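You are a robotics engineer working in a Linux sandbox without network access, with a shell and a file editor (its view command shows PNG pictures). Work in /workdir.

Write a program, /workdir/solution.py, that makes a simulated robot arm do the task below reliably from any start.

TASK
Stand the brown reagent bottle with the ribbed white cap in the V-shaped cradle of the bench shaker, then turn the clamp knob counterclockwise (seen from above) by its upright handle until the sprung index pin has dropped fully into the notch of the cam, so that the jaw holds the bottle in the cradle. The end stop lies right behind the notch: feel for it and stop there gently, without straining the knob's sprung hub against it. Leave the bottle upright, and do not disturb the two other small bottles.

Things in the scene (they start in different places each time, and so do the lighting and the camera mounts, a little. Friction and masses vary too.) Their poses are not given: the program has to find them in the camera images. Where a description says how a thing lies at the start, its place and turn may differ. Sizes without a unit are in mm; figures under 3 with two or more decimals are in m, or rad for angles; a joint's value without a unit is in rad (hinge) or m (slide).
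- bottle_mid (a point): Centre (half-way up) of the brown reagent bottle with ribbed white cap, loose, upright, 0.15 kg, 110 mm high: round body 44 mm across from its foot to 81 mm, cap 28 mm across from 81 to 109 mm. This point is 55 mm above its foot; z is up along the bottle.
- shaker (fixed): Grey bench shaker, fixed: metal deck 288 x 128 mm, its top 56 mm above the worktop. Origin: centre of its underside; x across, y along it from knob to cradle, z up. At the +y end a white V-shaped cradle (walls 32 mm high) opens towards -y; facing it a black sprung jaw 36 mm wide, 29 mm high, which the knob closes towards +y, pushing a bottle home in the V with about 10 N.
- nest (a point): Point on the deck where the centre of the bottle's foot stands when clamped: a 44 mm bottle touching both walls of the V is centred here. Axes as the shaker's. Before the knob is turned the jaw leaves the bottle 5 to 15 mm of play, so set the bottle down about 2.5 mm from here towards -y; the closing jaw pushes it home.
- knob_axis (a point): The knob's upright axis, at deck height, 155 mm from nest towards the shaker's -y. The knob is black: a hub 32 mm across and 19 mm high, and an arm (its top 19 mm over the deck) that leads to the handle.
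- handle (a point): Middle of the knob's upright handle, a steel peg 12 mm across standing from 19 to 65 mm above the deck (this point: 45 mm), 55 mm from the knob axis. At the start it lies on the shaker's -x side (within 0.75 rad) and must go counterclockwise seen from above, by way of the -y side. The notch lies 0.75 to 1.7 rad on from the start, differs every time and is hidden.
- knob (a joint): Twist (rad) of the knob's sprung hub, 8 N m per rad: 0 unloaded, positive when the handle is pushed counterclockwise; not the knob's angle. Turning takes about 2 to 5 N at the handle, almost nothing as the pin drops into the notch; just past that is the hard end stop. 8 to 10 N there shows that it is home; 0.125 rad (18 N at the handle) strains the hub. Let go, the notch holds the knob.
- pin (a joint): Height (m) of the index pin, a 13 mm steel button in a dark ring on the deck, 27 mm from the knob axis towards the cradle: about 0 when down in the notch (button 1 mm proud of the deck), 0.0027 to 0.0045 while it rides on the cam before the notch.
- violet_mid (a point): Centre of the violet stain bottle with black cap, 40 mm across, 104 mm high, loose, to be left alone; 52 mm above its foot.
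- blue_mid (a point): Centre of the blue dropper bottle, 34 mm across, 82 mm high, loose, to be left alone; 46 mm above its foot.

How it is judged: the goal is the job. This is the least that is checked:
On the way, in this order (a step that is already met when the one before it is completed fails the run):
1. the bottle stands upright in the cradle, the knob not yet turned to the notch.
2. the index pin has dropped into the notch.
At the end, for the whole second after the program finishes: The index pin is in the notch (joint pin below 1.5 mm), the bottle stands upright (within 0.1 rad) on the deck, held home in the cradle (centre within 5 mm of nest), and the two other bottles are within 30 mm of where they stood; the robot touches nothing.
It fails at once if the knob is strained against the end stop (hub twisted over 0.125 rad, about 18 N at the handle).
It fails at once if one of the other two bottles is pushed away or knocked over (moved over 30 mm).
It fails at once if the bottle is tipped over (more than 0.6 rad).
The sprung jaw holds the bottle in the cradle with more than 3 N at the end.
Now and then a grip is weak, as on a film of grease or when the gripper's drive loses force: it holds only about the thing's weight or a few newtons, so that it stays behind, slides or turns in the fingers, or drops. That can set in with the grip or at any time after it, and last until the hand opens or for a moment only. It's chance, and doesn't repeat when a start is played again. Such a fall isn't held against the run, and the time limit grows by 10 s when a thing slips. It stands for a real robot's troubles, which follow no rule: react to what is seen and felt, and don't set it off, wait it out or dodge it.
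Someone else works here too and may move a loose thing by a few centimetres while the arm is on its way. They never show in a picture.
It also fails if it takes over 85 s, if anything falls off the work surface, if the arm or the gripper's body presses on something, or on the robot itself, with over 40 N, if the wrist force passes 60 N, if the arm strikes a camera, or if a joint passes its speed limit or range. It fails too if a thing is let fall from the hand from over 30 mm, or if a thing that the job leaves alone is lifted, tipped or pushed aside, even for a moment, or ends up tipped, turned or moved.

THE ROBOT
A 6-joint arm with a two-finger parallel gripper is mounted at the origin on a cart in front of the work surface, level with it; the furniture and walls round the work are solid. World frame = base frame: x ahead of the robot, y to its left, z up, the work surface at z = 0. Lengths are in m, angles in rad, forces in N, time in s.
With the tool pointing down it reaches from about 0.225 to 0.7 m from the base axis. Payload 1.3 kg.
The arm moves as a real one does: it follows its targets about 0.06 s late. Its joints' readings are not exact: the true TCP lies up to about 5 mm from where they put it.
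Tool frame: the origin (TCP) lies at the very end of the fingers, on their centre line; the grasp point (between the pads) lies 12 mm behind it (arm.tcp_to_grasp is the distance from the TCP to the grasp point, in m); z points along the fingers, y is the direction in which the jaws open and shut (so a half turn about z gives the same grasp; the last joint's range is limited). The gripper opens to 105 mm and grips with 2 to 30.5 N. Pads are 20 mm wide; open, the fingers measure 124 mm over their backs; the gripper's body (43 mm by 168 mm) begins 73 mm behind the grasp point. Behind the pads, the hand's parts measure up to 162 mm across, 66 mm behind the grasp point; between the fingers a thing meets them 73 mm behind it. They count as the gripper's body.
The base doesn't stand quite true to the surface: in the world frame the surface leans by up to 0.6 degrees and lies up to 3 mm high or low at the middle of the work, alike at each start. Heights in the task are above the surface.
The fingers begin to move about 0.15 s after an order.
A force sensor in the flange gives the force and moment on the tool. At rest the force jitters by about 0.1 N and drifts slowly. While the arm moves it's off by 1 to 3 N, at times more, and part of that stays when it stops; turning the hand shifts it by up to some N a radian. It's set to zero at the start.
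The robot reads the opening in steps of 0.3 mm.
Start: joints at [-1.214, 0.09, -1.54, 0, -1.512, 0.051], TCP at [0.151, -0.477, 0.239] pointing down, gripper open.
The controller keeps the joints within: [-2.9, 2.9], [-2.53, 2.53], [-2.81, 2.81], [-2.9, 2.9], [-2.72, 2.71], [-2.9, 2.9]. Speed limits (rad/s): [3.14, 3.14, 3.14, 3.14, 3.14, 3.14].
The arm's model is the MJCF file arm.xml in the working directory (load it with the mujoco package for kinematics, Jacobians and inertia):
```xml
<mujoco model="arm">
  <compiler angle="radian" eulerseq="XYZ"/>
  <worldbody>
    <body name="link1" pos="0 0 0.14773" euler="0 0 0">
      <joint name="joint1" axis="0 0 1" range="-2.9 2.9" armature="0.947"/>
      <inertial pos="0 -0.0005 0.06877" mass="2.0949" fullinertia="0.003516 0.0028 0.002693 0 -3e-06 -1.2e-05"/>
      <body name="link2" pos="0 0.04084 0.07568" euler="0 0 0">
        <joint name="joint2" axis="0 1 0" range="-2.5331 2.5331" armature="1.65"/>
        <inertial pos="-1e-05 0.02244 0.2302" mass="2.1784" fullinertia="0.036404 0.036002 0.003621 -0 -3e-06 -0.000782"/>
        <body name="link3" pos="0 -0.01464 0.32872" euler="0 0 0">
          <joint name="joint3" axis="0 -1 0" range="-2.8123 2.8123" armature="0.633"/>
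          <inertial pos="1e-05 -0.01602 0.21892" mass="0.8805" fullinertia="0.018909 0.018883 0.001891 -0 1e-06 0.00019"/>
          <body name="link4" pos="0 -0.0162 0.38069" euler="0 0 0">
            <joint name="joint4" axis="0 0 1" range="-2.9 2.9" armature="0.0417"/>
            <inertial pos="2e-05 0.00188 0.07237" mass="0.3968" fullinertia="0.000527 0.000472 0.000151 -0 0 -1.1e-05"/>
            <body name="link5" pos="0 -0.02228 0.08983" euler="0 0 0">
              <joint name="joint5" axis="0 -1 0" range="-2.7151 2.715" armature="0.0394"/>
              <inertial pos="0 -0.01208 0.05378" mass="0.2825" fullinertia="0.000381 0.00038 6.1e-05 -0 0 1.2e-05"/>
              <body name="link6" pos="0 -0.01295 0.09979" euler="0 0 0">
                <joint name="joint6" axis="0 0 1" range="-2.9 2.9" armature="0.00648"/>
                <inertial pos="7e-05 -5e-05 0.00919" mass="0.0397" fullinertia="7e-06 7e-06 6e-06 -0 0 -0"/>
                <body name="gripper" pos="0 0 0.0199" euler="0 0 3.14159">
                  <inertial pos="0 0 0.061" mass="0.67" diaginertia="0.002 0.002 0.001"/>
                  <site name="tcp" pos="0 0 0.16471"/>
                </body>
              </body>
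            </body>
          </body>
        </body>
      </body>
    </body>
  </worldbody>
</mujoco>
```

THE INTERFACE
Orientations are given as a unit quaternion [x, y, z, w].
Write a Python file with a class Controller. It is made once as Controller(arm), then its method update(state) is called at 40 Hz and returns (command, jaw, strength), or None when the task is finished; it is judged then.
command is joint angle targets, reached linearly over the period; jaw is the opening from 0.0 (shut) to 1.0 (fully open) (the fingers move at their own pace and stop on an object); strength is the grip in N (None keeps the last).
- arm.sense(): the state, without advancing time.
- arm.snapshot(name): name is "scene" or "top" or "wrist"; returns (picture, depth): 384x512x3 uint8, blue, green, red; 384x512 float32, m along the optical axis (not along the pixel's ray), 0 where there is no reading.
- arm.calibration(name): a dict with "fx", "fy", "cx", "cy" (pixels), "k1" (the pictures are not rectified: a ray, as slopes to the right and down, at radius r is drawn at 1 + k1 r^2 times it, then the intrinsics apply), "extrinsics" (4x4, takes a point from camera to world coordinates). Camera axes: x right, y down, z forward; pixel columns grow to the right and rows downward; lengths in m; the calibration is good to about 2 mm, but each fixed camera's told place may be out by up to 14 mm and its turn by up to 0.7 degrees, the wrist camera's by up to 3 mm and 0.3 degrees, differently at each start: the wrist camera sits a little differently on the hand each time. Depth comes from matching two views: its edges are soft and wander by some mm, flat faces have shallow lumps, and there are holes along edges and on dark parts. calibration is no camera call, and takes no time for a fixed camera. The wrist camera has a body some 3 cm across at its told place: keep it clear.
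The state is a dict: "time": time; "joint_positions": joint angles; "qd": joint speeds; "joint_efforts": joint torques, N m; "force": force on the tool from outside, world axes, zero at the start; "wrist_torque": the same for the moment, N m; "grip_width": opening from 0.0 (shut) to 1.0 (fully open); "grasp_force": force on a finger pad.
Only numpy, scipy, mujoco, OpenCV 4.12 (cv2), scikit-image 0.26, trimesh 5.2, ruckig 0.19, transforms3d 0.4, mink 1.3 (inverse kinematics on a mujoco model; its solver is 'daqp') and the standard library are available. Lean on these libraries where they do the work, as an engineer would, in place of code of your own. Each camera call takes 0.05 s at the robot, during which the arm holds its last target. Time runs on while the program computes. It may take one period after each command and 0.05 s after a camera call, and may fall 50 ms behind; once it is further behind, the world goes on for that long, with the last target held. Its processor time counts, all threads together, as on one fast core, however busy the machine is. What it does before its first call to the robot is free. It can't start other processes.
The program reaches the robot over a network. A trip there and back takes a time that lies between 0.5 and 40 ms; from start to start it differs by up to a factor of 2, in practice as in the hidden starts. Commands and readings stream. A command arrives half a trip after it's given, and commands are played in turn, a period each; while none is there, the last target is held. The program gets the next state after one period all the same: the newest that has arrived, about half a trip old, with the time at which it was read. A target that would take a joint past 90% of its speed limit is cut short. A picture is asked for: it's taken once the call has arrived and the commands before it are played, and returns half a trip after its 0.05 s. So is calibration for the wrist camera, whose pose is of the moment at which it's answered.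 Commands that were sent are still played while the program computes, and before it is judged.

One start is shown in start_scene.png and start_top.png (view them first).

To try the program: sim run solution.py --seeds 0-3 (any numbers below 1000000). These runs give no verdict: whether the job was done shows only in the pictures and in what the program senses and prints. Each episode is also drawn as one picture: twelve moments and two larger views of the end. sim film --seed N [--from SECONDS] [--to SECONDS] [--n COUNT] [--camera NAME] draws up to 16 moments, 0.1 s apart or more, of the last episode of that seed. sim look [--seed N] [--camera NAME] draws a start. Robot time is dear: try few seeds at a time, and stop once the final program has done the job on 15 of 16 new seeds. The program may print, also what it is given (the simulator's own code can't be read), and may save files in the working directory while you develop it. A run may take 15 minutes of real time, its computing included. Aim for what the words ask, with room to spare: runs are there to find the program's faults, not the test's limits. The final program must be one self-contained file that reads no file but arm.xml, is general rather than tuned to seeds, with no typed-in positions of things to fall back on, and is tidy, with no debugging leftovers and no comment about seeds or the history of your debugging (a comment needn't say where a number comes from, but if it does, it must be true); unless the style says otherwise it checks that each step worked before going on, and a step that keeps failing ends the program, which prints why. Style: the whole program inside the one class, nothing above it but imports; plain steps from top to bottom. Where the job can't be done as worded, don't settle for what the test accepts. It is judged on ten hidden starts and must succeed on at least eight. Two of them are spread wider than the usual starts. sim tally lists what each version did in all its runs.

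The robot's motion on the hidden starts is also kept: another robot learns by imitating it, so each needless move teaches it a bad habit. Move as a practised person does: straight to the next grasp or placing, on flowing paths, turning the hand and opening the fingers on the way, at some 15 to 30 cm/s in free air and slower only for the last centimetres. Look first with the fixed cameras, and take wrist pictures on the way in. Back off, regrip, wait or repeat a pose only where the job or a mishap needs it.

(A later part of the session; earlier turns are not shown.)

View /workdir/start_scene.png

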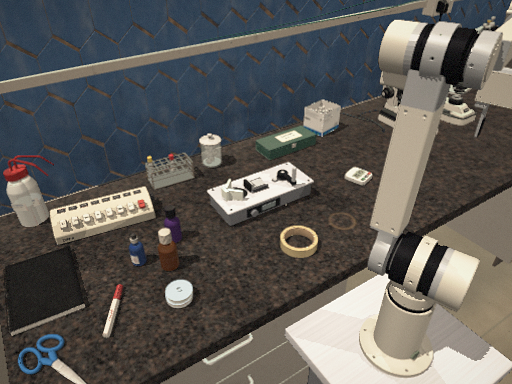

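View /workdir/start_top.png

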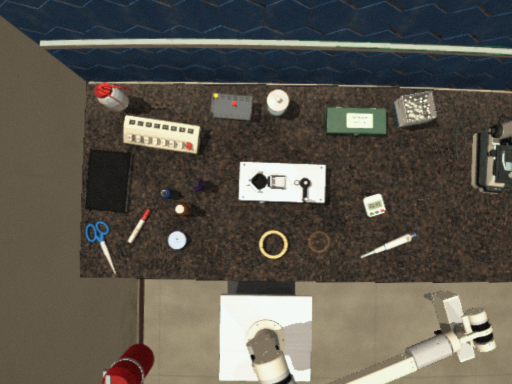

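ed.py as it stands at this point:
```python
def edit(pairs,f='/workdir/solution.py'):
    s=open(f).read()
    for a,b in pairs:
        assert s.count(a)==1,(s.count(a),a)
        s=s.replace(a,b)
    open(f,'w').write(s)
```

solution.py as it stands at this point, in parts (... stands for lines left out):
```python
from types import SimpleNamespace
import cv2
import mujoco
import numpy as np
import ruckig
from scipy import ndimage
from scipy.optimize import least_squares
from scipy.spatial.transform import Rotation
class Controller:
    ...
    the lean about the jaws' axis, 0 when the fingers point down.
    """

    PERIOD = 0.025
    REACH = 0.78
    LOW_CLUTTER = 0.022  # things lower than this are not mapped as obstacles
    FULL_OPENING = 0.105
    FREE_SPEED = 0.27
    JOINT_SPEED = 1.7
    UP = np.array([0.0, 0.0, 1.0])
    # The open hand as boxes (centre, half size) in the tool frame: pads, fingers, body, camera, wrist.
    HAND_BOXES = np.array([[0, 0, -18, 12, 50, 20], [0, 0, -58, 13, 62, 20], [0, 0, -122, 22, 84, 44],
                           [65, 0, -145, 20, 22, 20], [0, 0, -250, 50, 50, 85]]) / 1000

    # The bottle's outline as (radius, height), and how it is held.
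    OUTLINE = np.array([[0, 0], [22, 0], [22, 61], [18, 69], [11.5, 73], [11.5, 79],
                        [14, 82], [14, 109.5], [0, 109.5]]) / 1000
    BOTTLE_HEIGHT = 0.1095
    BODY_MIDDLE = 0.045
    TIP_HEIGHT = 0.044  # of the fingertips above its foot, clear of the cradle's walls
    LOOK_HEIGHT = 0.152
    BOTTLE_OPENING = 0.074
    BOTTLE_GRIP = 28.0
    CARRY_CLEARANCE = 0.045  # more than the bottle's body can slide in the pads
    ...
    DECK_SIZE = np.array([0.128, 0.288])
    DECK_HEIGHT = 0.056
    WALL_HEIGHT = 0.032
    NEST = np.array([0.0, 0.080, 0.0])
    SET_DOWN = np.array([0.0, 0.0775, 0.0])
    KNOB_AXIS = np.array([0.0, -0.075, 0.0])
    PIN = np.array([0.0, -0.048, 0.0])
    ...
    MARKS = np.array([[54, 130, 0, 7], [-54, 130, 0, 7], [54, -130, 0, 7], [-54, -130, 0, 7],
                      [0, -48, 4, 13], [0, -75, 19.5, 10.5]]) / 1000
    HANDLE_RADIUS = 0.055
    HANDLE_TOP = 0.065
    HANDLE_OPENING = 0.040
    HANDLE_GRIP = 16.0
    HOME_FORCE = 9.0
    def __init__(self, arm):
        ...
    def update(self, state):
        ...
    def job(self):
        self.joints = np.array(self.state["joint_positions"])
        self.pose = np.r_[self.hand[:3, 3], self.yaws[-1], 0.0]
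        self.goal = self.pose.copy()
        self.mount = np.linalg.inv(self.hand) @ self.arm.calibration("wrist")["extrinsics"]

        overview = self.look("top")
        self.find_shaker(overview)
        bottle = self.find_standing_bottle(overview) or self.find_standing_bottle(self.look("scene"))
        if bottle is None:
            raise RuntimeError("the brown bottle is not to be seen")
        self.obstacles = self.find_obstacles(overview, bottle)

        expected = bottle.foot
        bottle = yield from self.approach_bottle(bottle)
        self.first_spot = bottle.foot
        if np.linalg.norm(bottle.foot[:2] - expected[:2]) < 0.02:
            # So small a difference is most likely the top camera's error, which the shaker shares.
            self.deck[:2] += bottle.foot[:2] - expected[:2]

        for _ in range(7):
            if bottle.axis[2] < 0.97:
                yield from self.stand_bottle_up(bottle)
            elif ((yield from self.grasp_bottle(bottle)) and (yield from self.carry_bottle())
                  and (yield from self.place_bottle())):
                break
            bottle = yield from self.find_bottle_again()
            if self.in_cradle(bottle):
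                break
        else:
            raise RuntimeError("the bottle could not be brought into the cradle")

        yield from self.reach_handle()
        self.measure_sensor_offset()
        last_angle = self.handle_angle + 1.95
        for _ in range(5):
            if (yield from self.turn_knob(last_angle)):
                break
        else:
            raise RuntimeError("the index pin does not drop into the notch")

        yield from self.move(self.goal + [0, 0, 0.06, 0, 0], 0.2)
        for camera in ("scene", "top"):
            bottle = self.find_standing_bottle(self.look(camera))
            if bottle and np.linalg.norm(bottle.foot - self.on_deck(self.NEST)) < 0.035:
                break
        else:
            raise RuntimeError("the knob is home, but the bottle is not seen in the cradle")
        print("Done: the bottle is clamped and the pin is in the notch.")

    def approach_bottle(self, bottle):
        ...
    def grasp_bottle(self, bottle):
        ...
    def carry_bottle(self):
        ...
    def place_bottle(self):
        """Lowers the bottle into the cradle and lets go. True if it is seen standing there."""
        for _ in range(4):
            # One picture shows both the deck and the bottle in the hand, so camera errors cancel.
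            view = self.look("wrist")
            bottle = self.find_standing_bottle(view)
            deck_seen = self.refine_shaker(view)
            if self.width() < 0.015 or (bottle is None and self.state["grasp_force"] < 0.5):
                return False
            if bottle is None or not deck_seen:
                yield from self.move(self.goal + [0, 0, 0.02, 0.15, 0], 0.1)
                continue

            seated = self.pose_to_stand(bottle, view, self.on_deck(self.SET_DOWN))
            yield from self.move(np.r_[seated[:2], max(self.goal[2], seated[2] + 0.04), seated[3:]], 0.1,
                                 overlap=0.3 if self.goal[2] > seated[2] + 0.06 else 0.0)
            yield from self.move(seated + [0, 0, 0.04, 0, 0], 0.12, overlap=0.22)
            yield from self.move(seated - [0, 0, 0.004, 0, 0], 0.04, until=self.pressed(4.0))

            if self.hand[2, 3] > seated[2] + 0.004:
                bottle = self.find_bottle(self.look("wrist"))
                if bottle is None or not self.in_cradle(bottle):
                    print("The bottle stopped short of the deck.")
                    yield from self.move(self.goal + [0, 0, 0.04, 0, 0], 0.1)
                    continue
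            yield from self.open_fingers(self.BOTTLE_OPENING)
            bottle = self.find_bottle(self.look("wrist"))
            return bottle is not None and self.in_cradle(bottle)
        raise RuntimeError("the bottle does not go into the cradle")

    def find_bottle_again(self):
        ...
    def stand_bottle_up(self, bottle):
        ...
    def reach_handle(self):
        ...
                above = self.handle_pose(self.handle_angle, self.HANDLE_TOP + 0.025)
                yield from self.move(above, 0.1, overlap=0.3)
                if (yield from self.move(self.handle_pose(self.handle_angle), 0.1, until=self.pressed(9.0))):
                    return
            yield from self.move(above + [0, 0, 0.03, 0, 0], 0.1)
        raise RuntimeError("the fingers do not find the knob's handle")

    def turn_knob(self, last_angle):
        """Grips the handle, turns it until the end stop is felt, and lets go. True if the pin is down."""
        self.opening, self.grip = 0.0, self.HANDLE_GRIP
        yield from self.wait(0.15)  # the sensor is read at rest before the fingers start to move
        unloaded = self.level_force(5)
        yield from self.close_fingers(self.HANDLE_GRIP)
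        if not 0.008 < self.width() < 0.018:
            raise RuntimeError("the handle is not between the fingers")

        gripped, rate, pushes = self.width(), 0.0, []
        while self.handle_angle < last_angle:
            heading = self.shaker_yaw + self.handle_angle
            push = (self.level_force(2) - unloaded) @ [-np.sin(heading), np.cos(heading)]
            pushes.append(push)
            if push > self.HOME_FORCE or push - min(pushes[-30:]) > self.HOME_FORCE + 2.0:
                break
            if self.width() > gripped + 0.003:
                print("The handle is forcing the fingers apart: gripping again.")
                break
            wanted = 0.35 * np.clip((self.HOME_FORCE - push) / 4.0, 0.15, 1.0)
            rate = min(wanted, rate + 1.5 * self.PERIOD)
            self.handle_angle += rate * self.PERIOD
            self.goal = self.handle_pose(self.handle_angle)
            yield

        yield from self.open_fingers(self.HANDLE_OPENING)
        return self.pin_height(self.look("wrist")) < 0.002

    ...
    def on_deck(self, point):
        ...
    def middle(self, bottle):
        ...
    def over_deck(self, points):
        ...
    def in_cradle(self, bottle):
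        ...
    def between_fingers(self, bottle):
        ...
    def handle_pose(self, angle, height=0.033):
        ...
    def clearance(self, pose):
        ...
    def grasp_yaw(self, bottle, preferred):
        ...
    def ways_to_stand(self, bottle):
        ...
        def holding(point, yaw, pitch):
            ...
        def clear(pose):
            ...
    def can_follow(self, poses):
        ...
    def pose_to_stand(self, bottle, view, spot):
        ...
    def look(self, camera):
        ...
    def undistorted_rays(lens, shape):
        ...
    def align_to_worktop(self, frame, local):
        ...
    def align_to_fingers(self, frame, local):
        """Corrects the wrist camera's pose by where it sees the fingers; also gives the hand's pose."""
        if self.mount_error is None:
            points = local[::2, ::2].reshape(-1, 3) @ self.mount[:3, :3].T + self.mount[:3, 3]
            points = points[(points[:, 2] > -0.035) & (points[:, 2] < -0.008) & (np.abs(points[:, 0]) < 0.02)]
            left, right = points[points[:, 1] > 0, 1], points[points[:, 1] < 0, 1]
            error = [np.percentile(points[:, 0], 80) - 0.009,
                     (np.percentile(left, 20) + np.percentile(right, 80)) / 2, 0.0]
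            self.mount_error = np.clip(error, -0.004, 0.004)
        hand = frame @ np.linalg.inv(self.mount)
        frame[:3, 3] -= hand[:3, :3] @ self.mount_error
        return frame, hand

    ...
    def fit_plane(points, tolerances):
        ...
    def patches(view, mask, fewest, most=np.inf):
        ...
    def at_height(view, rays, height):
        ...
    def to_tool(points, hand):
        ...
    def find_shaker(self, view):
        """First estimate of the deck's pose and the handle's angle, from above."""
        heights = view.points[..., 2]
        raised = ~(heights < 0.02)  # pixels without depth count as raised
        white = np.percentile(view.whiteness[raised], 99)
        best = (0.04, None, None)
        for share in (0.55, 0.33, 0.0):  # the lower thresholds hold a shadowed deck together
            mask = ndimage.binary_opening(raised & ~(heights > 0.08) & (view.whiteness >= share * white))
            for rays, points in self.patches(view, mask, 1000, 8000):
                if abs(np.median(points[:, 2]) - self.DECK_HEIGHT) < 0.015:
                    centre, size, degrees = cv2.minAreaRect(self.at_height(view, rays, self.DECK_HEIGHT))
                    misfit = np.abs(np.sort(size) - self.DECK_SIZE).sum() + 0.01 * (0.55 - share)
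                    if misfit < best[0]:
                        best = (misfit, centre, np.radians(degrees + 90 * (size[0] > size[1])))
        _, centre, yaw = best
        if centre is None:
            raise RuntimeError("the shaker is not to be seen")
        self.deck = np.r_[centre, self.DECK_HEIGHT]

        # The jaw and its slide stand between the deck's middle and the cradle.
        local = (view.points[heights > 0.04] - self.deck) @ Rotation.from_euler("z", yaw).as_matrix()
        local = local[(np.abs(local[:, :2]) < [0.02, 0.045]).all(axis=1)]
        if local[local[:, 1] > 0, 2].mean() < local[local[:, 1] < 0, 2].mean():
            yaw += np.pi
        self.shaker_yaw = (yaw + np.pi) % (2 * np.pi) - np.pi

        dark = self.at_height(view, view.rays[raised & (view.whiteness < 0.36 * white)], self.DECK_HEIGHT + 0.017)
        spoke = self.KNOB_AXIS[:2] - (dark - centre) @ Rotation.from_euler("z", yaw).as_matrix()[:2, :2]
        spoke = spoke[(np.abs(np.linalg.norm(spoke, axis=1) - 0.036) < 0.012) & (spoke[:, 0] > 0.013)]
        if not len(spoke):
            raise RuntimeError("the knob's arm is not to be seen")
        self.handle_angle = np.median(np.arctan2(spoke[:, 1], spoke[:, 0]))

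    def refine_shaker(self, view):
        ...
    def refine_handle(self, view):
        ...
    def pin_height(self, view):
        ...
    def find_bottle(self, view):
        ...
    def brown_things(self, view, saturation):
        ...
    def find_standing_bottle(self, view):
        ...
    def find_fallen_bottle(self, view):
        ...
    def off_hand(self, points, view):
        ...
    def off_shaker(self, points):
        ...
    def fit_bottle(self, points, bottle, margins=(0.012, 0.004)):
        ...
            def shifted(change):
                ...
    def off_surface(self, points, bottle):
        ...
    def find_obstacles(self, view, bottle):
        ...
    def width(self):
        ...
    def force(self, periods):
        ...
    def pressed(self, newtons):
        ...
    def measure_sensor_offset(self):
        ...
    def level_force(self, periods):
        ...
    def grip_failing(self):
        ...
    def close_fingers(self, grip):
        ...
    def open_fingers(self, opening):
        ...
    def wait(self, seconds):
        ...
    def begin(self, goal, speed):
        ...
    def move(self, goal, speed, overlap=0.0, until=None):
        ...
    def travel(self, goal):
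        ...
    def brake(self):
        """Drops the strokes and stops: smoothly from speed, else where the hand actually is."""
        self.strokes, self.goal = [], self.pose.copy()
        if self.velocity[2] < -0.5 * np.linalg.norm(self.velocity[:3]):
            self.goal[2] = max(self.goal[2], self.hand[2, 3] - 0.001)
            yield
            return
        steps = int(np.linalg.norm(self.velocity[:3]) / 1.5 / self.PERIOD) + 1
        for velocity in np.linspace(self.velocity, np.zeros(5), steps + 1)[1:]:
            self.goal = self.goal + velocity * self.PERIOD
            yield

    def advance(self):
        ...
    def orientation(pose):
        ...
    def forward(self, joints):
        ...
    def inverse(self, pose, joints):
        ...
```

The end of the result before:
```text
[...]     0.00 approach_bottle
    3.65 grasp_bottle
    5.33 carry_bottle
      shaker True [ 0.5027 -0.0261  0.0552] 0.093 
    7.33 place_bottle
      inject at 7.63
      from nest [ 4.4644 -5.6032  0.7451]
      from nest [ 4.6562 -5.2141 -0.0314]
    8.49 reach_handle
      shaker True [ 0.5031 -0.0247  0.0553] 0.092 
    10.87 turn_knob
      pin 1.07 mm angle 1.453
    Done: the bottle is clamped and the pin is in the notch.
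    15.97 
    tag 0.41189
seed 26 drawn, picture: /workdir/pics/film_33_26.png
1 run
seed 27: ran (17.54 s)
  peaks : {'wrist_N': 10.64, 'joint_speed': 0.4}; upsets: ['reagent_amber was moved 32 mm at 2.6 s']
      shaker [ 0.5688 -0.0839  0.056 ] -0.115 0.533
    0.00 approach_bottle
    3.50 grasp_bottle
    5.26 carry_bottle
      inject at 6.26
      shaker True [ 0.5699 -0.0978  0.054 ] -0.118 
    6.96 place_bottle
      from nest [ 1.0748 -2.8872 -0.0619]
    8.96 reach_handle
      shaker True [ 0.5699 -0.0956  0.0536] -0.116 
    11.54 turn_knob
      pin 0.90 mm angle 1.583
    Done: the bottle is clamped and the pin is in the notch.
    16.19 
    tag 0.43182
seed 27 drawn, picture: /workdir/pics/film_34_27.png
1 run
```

```bash
cd /workdir; python3 - <<'E'
from ed import edit
edit([
('''            yield from self.move(seated + [0, 0, 0.04, 0, 0], 0.12, overlap=0.22)
            yield from self.move(seated - [0, 0, 0.004, 0, 0], 0.04, until=self.pressed(4.0))
''','''            if (yield from self.move(seated + [0, 0, 0.04, 0, 0], 0.12, overlap=0.22, until=struck)):
                yield from self.move(seated - [0, 0, 0.004, 0, 0], 0.04, until=touched)
''' ),
('''            seated = self.pose_to_stand(bottle, view, self.on_deck(self.SET_DOWN))
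''','''            seated = self.pose_to_stand(bottle, view, self.on_deck(self.SET_DOWN))
            struck, touched = self.pressed(7.0), self.pressed(4.0)
'''),
('0.01 * (0.55 - share)','0.03 * (0.55 - share)'),
('''        last_angle = self.handle_angle + 1.95
''','''        first_angle = self.handle_angle
'''),
('self.turn_knob(last_angle)','self.turn_knob(first_angle)'),
('def turn_knob(self, last_angle)','def turn_knob(self, first_angle)'),
('while self.handle_angle < last_angle:','while self.handle_angle < first_angle + 2.05:'),
('''            wanted = 0.35 * np.clip((self.HOME_FORCE - push) / 4.0, 0.15, 1.0)
''','''            # Brisk while the notch cannot yet come, then the slower the harder the handle resists.
            wanted = np.interp(self.handle_angle - first_angle, [0.5, 0.7], [0.7, 0.35])
            wanted *= np.clip((self.HOME_FORCE - push) / 4.0, 0.15, 1.0)
'''),
('''            error = [np.percentile(points[:, 0], 80) - 0.009,''','''            error = [np.percentile(points[:, 0], 80) - self.FINGER_FRONT,'''),
('''    FREE_SPEED = 0.27
''','''    FINGER_FRONT = 0.009  # tool x of the fingers' face towards the camera
    FREE_SPEED = 0.27
'''),
('''Drops the strokes and stops: smoothly from speed, else where the hand actually is.''','''Drops the strokes and stops: a descent at once, at the hand's actual height; any other move smoothly.'''),
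])
E
awk 'length>120{print FILENAME": "FNR}' solution.py; wc -l solution.py; sed -n 1,335p solution.py; sim run solution.py --seeds 100-107
```

```text
880 solution.py
from types import SimpleNamespace

import cv2
import mujoco
import numpy as np
import ruckig
from scipy import ndimage
from scipy.optimize import least_squares
from scipy.spatial.transform import Rotation


class Controller:
    """Stands the brown bottle in the shaker's cradle and turns the clamp knob to its notch.

    The job is a generator: each yield lets one control period pass. A pose of the hand is
    [x, y, z, yaw, pitch]: the TCP, the heading of the tool's x axis (the camera's side) and
    the lean about the jaws' axis, 0 when the fingers point down.
    """

    PERIOD = 0.025
    REACH = 0.78
    LOW_CLUTTER = 0.022  # things lower than this are not mapped as obstacles
    FULL_OPENING = 0.105
    FINGER_FRONT = 0.009  # tool x of the fingers' face towards the camera
    FREE_SPEED = 0.27
    JOINT_SPEED = 1.7
    UP = np.array([0.0, 0.0, 1.0])
    # The open hand as boxes (centre, half size) in the tool frame: pads, fingers, body, camera, wrist.
    HAND_BOXES = np.array([[0, 0, -18, 12, 50, 20], [0, 0, -58, 13, 62, 20], [0, 0, -122, 22, 84, 44],
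                           [65, 0, -145, 20, 22, 20], [0, 0, -250, 50, 50, 85]]) / 1000

    # The bottle's outline as (radius, height), and how it is held.
    OUTLINE = np.array([[0, 0], [22, 0], [22, 61], [18, 69], [11.5, 73], [11.5, 79],
                        [14, 82], [14, 109.5], [0, 109.5]]) / 1000
    BOTTLE_HEIGHT = 0.1095
    BODY_MIDDLE = 0.045
    TIP_HEIGHT = 0.044  # of the fingertips above its foot, clear of the cradle's walls
    LOOK_HEIGHT = 0.152
    BOTTLE_OPENING = 0.074
    BOTTLE_GRIP = 28.0
    CARRY_CLEARANCE = 0.045  # more than the bottle's body can slide in the pads

    # The shaker: places in its own frame, heights above its deck.
    DECK_SIZE = np.array([0.128, 0.288])
    DECK_HEIGHT = 0.056
    WALL_HEIGHT = 0.032
    NEST = np.array([0.0, 0.080, 0.0])
    SET_DOWN = np.array([0.0, 0.0775, 0.0])
    KNOB_AXIS = np.array([0.0, -0.075, 0.0])
    PIN = np.array([0.0, -0.048, 0.0])
    # Round marks as (x, y, height, diameter): four screws, the pin, the centre of the hub.
    MARKS = np.array([[54, 130, 0, 7], [-54, 130, 0, 7], [54, -130, 0, 7], [-54, -130, 0, 7],
                      [0, -48, 4, 13], [0, -75, 19.5, 10.5]]) / 1000
    HANDLE_RADIUS = 0.055
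    HANDLE_TOP = 0.065
    HANDLE_OPENING = 0.040
    HANDLE_GRIP = 16.0
    HOME_FORCE = 9.0

    def __init__(self, arm):
        cv2.setNumThreads(1)
        self.arm = arm
        self.model = mujoco.MjModel.from_xml_path("arm.xml")
        self.data = mujoco.MjData(self.model)
        self.planner = ruckig.Ruckig(1)
        self.pixel_rays = {}
        self.mount_error = None
        self.strokes = []
        self.pace = 1.0
        self.velocity = np.zeros(5)
        self.forces = []
        self.yaws = []
        self.opening = self.FULL_OPENING
        self.grip = self.BOTTLE_GRIP
        self.steps = self.job()

    def update(self, state):
        self.state = state
        self.hand = self.forward(state["joint_positions"])
        self.forces.append(state["force"])
        self.yaws.append(np.arctan2(self.hand[0, 1], -self.hand[1, 1]))
        try:
            next(self.steps)
            self.advance()
        except StopIteration:
            return None
        except RuntimeError as reason:
            print(f"Stopped: {reason}")
            return None
        return self.joints, self.opening / self.FULL_OPENING, self.grip

    # ------------------------------------------------------------------ the job

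    def job(self):
        self.joints = np.array(self.state["joint_positions"])
        self.pose = np.r_[self.hand[:3, 3], self.yaws[-1], 0.0]
        self.goal = self.pose.copy()
        self.mount = np.linalg.inv(self.hand) @ self.arm.calibration("wrist")["extrinsics"]

        overview = self.look("top")
        self.find_shaker(overview)
        bottle = self.find_standing_bottle(overview) or self.find_standing_bottle(self.look("scene"))
        if bottle is None:
            raise RuntimeError("the brown bottle is not to be seen")
        self.obstacles = self.find_obstacles(overview, bottle)

        expected = bottle.foot
        bottle = yield from self.approach_bottle(bottle)
        self.first_spot = bottle.foot
        if np.linalg.norm(bottle.foot[:2] - expected[:2]) < 0.02:
            # So small a difference is most likely the top camera's error, which the shaker shares.
            self.deck[:2] += bottle.foot[:2] - expected[:2]

        for _ in range(7):
            if bottle.axis[2] < 0.97:
                yield from self.stand_bottle_up(bottle)
            elif ((yield from self.grasp_bottle(bottle)) and (yield from self.carry_bottle())
                  and (yield from self.place_bottle())):
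                break
            bottle = yield from self.find_bottle_again()
            if self.in_cradle(bottle):
                break
        else:
            raise RuntimeError("the bottle could not be brought into the cradle")

        yield from self.reach_handle()
        self.measure_sensor_offset()
        first_angle = self.handle_angle
        for _ in range(5):
            if (yield from self.turn_knob(first_angle)):
                break
        else:
            raise RuntimeError("the index pin does not drop into the notch")

        yield from self.move(self.goal + [0, 0, 0.06, 0, 0], 0.2)
        for camera in ("scene", "top"):
            bottle = self.find_standing_bottle(self.look(camera))
            if bottle and np.linalg.norm(bottle.foot - self.on_deck(self.NEST)) < 0.035:
                break
        else:
            raise RuntimeError("the knob is home, but the bottle is not seen in the cradle")
        print("Done: the bottle is clamped and the pin is in the notch.")

    def approach_bottle(self, bottle):
        """Goes to just above the bottle and looks again, as it or its neighbours may have been moved."""
        self.opening = self.BOTTLE_OPENING
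        for attempt in range(3):
            height = max(bottle.foot[2], 0.0) + self.LOOK_HEIGHT + 0.02 * attempt
            yaw = self.grasp_yaw(bottle, self.shaker_yaw)
            yield from self.travel(np.r_[self.middle(bottle)[:2], height, yaw, 0.0])
            view = self.look("wrist")
            seen = self.find_bottle(view)
            if seen is not None:
                known = self.to_tool(self.obstacles, view.hand)
                out_of_view = (known[:, 0] < -0.04) | (np.linalg.norm(known[:, :2], axis=1) > 0.1)
                self.obstacles = np.vstack([self.find_obstacles(view, seen), self.obstacles[out_of_view]])
                return seen
            bottle = self.find_bottle(self.look("scene")) or self.find_bottle(self.look("top")) or bottle
        raise RuntimeError("the wrist camera does not find the bottle")

    def grasp_bottle(self, bottle):
        """Closes the fingers on the standing bottle's body from above. True if they hold it."""
        if not self.between_fingers(bottle):
            above = np.r_[bottle.foot[:2], self.goal[2], self.grasp_yaw(bottle, self.goal[3]), 0.0]
            yield from self.move(above, 0.15, overlap=0.35)
        grasp = np.r_[bottle.foot + self.TIP_HEIGHT * self.UP, self.goal[3], 0.0]
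        if not (yield from self.move(grasp, 0.15, until=self.pressed(9.0))):
            print("The fingers met something on the way down.")
            yield from self.move(np.r_[self.goal[:2], bottle.foot[2] + self.LOOK_HEIGHT, self.goal[3:]], 0.15)
            return False

        seen = self.find_standing_bottle(self.look("wrist"))
        if seen is None or np.linalg.norm(seen.foot[:2] - grasp[:2]) > 0.006:
            print("The bottle is not between the pads.")
            return False
        yield from self.close_fingers(self.BOTTLE_GRIP)
        if self.grip_failing():
            print("The grip on the bottle is not sound.")
            yield from self.open_fingers(self.BOTTLE_OPENING)
            return False
        return True

    def carry_bottle(self):
        """Lifts the bottle over whatever is in the way to above the cradle. True if still held."""
        start = self.goal.copy()
        height = self.WALL_HEIGHT + self.CARRY_CLEARANCE + self.TIP_HEIGHT
        above = np.r_[self.on_deck(self.SET_DOWN + height * self.UP), self.shaker_yaw, 0.0]

        length = np.linalg.norm(above[:2] - start[:2])
        heading = (above[:2] - start[:2]) / length
        along = (self.obstacles[:, :2] - start[:2]) @ heading
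        aside = (self.obstacles[:, :2] - start[:2]) @ [-heading[1], heading[0]]
        in_way = (np.abs(aside) < 0.045) & (along > 0) & (along < length)
        tallest = self.obstacles[in_way, 2].max(initial=0.0)
        free_run = max(along[in_way].min(initial=length) - 0.04, 0.0)
        top = max(above[2], tallest + self.CARRY_CLEARANCE + self.TIP_HEIGHT)

        # Straight up at first, so that a bottle that stays behind is not dragged over.
        lift = self.begin(np.r_[start[:2], top, start[3:]], 0.2)
        while lift.left > 0 and (self.hand[2, 3] < start[2] + 0.045
                                 or lift.left > 0.4 + free_run / self.FREE_SPEED):
            if self.grip_failing():
                print("The grip gave way in the lift: setting the bottle down.")
                yield from self.brake()
                if self.width() > 0.015:
                    yield from self.move(start, 0.05, until=self.pressed(5.0))
                yield from self.open_fingers(self.BOTTLE_OPENING)
                return False
            yield

        above[2] = top
        if not (yield from self.move(above, self.FREE_SPEED, until=lambda: self.width() < 0.040)):
            print("The bottle's body slid out of the pads.")
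            yield from self.wait(0.2)
            if self.width() < 0.015:
                return False
            yield from self.move(np.r_[self.goal[:2], top + 0.03, self.goal[3:]], 0.08, overlap=0.2)
            yield from self.move(above + [0, 0, 0.03, 0, 0], 0.2, until=lambda: self.width() < 0.015)
        return self.width() > 0.015

    def place_bottle(self):
        """Lowers the bottle into the cradle and lets go. True if it is seen standing there."""
        for _ in range(4):
            # One picture shows both the deck and the bottle in the hand, so camera errors cancel.
            view = self.look("wrist")
            bottle = self.find_standing_bottle(view)
            deck_seen = self.refine_shaker(view)
            if self.width() < 0.015 or (bottle is None and self.state["grasp_force"] < 0.5):
                return False
            if bottle is None or not deck_seen:
                yield from self.move(self.goal + [0, 0, 0.02, 0.15, 0], 0.1)
                continue

            seated = self.pose_to_stand(bottle, view, self.on_deck(self.SET_DOWN))
            struck, touched = self.pressed(7.0), self.pressed(4.0)
            yield from self.move(np.r_[seated[:2], max(self.goal[2], seated[2] + 0.04), seated[3:]], 0.1,
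                                 overlap=0.3 if self.goal[2] > seated[2] + 0.06 else 0.0)
            if (yield from self.move(seated + [0, 0, 0.04, 0, 0], 0.12, overlap=0.22, until=struck)):
                yield from self.move(seated - [0, 0, 0.004, 0, 0], 0.04, until=touched)

            if self.hand[2, 3] > seated[2] + 0.004:
                bottle = self.find_bottle(self.look("wrist"))
                if bottle is None or not self.in_cradle(bottle):
                    print("The bottle stopped short of the deck.")
                    yield from self.move(self.goal + [0, 0, 0.04, 0, 0], 0.1)
                    continue
            yield from self.open_fingers(self.BOTTLE_OPENING)
            bottle = self.find_bottle(self.look("wrist"))
            return bottle is not None and self.in_cradle(bottle)
        raise RuntimeError("the bottle does not go into the cradle")

    def find_bottle_again(self):
        """After a mishap: finds the bottle and, unless it stands between the fingers, gets above it."""
        yield from self.open_fingers(self.BOTTLE_OPENING)
        bottle = self.find_standing_bottle(self.look("wrist"))
        if bottle and self.between_fingers(bottle):
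            return bottle
        height = (bottle.foot[2] if bottle else self.DECK_HEIGHT) + self.LOOK_HEIGHT
        yield from self.move(np.r_[self.goal[:2], max(height, self.goal[2]), self.goal[3:]], 0.2)

        # A bottle that fell may still be rocking or rolling: look until it is at rest.
        before = None
        for _ in range(10):
            view = self.look("wrist")
            bottle = (self.find_bottle(view) or self.find_bottle(self.look("scene"))
                      or self.find_bottle(self.look("top")))
            if bottle and before and np.linalg.norm(self.middle(bottle) - self.middle(before)) < 0.004:
                break
            before = bottle
            yield from self.wait(0.2)
        if bottle is None:
            raise RuntimeError("the bottle is lost from sight")
        self.refine_shaker(view)
        return bottle if self.in_cradle(bottle) else (yield from self.approach_bottle(bottle))

    def stand_bottle_up(self, bottle):
        """Takes the fallen bottle with the hand leaning one way and stands it with it leaning the other."""
        print("The bottle has fallen over: standing it up.")
        for over, grasp, turned, stand, straight in self.ways_to_stand(bottle):
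            if self.can_follow([over, grasp, over, turned, stand, straight]):
                break
        else:
            raise RuntimeError("the fallen bottle lies where the hand cannot stand it up")
        yield from self.move(over, 0.2, overlap=0.2)
        if (yield from self.move(grasp, 0.1, until=self.pressed(12.0))):
            yield from self.close_fingers(self.BOTTLE_GRIP)
        if self.grip_failing():
            yield from self.open_fingers(self.BOTTLE_OPENING)
        yield from self.move(over, 0.15, overlap=0.3)
        if abs(self.width() - 0.044) > 0.004:
            yield from self.move(np.r_[over[:4], 0.0], 0.2)
            return
        yield from self.move(turned, 0.2, overlap=0.2)
        yield from self.move(stand + [0, 0, 0.025, 0, 0], 0.15, overlap=0.2)
        yield from self.move(stand - [0, 0, 0.01, 0, 0], 0.04, until=self.pressed(4.0))
        yield from self.open_fingers(self.BOTTLE_OPENING)
        yield from self.move(straight, 0.1)

    def reach_handle(self):
        """Brings the open fingers round the handle, their pads square to its path."""
        clear = max(self.goal[2], self.deck[2] + self.BOTTLE_HEIGHT + 0.02)
        yield from self.move(np.r_[self.goal[:2], clear, self.goal[3:]], 0.2, overlap=0.42)
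        above = self.handle_pose(self.handle_angle, self.HANDLE_TOP + 0.025)
        yield from self.move(np.r_[above[:2], clear, above[3:]], self.FREE_SPEED, overlap=0.5)
        self.opening = self.HANDLE_OPENING
        yield from self.move(above, 0.15)
        for _ in range(3):
            view = self.look("wrist")
            self.refine_shaker(view)
            if self.refine_handle(view):
                above = self.handle_pose(self.handle_angle, self.HANDLE_TOP + 0.025)
                yield from self.move(above, 0.1, overlap=0.3)
                if (yield from self.move(self.handle_pose(self.handle_angle), 0.1, until=self.pressed(9.0))):
                    return
            yield from self.move(above + [0, 0, 0.03, 0, 0], 0.1)
        raise RuntimeError("the fingers do not find the knob's handle")

    def turn_knob(self, first_angle):
        """Grips the handle, turns it until the end stop is felt, and lets go. True if the pin is down."""
        self.opening, self.grip = 0.0, self.HANDLE_GRIP
        yield from self.wait(0.15)  # the sensor is read at rest before the fingers start to move
        unloaded = self.level_force(5)
        yield from self.close_fingers(self.HANDLE_GRIP)
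        if not 0.008 < self.width() < 0.018:
            raise RuntimeError("the handle is not between the fingers")

        gripped, rate, pushes = self.width(), 0.0, []
        while self.handle_angle < first_angle + 2.05:
            heading = self.shaker_yaw + self.handle_angle
            push = (self.level_force(2) - unloaded) @ [-np.sin(heading), np.cos(heading)]
            pushes.append(push)
            if push > self.HOME_FORCE or push - min(pushes[-30:]) > self.HOME_FORCE + 2.0:
                break
            if self.width() > gripped + 0.003:
                print("The handle is forcing the fingers apart: gripping again.")
seed 100: ran (18.39 s)
  peaks (forces smoothed over 0.04 s; joint_speed as a share of its limit): {'wrist_N': 10.69, 'joint_speed': 0.37}
  printed:
    Done: the bottle is clamped and the pin is in the notch.
seed 101: ran (20.7 s)
  peaks (forces smoothed over 0.04 s; joint_speed as a share of its limit): {'wrist_N': 10.98, 'joint_speed': 0.51}
  printed:
    The grip gave way in the lift: setting the bottle down.
    Done: the bottle is clamped and the pin is in the notch.
seed 102: ran (18.59 s)
  peaks (forces smoothed over 0.04 s; joint_speed as a share of its limit): {'wrist_N': 10.33, 'joint_speed': 0.45}; upsets: ['reagent_amber was moved 26 mm at 2.9 s']
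  printed:
    Done: the bottle is clamped and the pin is in the notch.
seed 103: ran (17.22 s)
  peaks (forces smoothed over 0.04 s; joint_speed as a share of its limit): {'wrist_N': 10.61, 'joint_speed': 0.27}; upsets: ['reagent_amber was moved 18 mm at 2.8 s']
  printed:
    Done: the bottle is clamped and the pin is in the notch.
seed 104: ran (18.37 s)
  peaks (forces smoothed over 0.04 s; joint_speed as a share of its limit): {'wrist_N': 12.01, 'joint_speed': 0.26}
  printed:
    Done: the bottle is clamped and the pin is in the notch.
seed 105: ran (18.62 s)
  peaks (forces smoothed over 0.04 s; joint_speed as a share of its limit): {'wrist_N': 10.96, 'joint_speed': 0.28}; upsets: ['reagent_amber was moved 29 mm at 3.1 s']
  printed:
    Done: the bottle is clamped and the pin is in the notch.
seed 106: ran (16.62 s)
  peaks (forces smoothed over 0.04 s; joint_speed as a share of its limit): {'wrist_N': 10.7, 'joint_speed': 0.29}
  printed:
    Done: the bottle is clamped and the pin is in the notch.
seed 107: ran (18.1 s)
  peaks (forces smoothed over 0.04 s; joint_speed as a share of its limit): {'wrist_N': 11.76, 'joint_speed': 0.26}
  printed:
    Done: the bottle is clamped and the pin is in the notch.
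seed 100 drawn, picture: /workdir/pics/film_42_100.png
seed 101 drawn, picture: /workdir/pics/film_42_101.png
seed 102 drawn, picture: /workdir/pics/film_42_102.png
seed 103 drawn, picture: /workdir/pics/film_42_103.png
seed 104 drawn, picture: /workdir/pics/film_42_104.png
seed 105 drawn, picture: /workdir/pics/film_42_105.png
seed 106 drawn, picture: /workdir/pics/film_42_106.png
seed 107 drawn, picture: /workdir/pics/film_42_107.png
8 run
```

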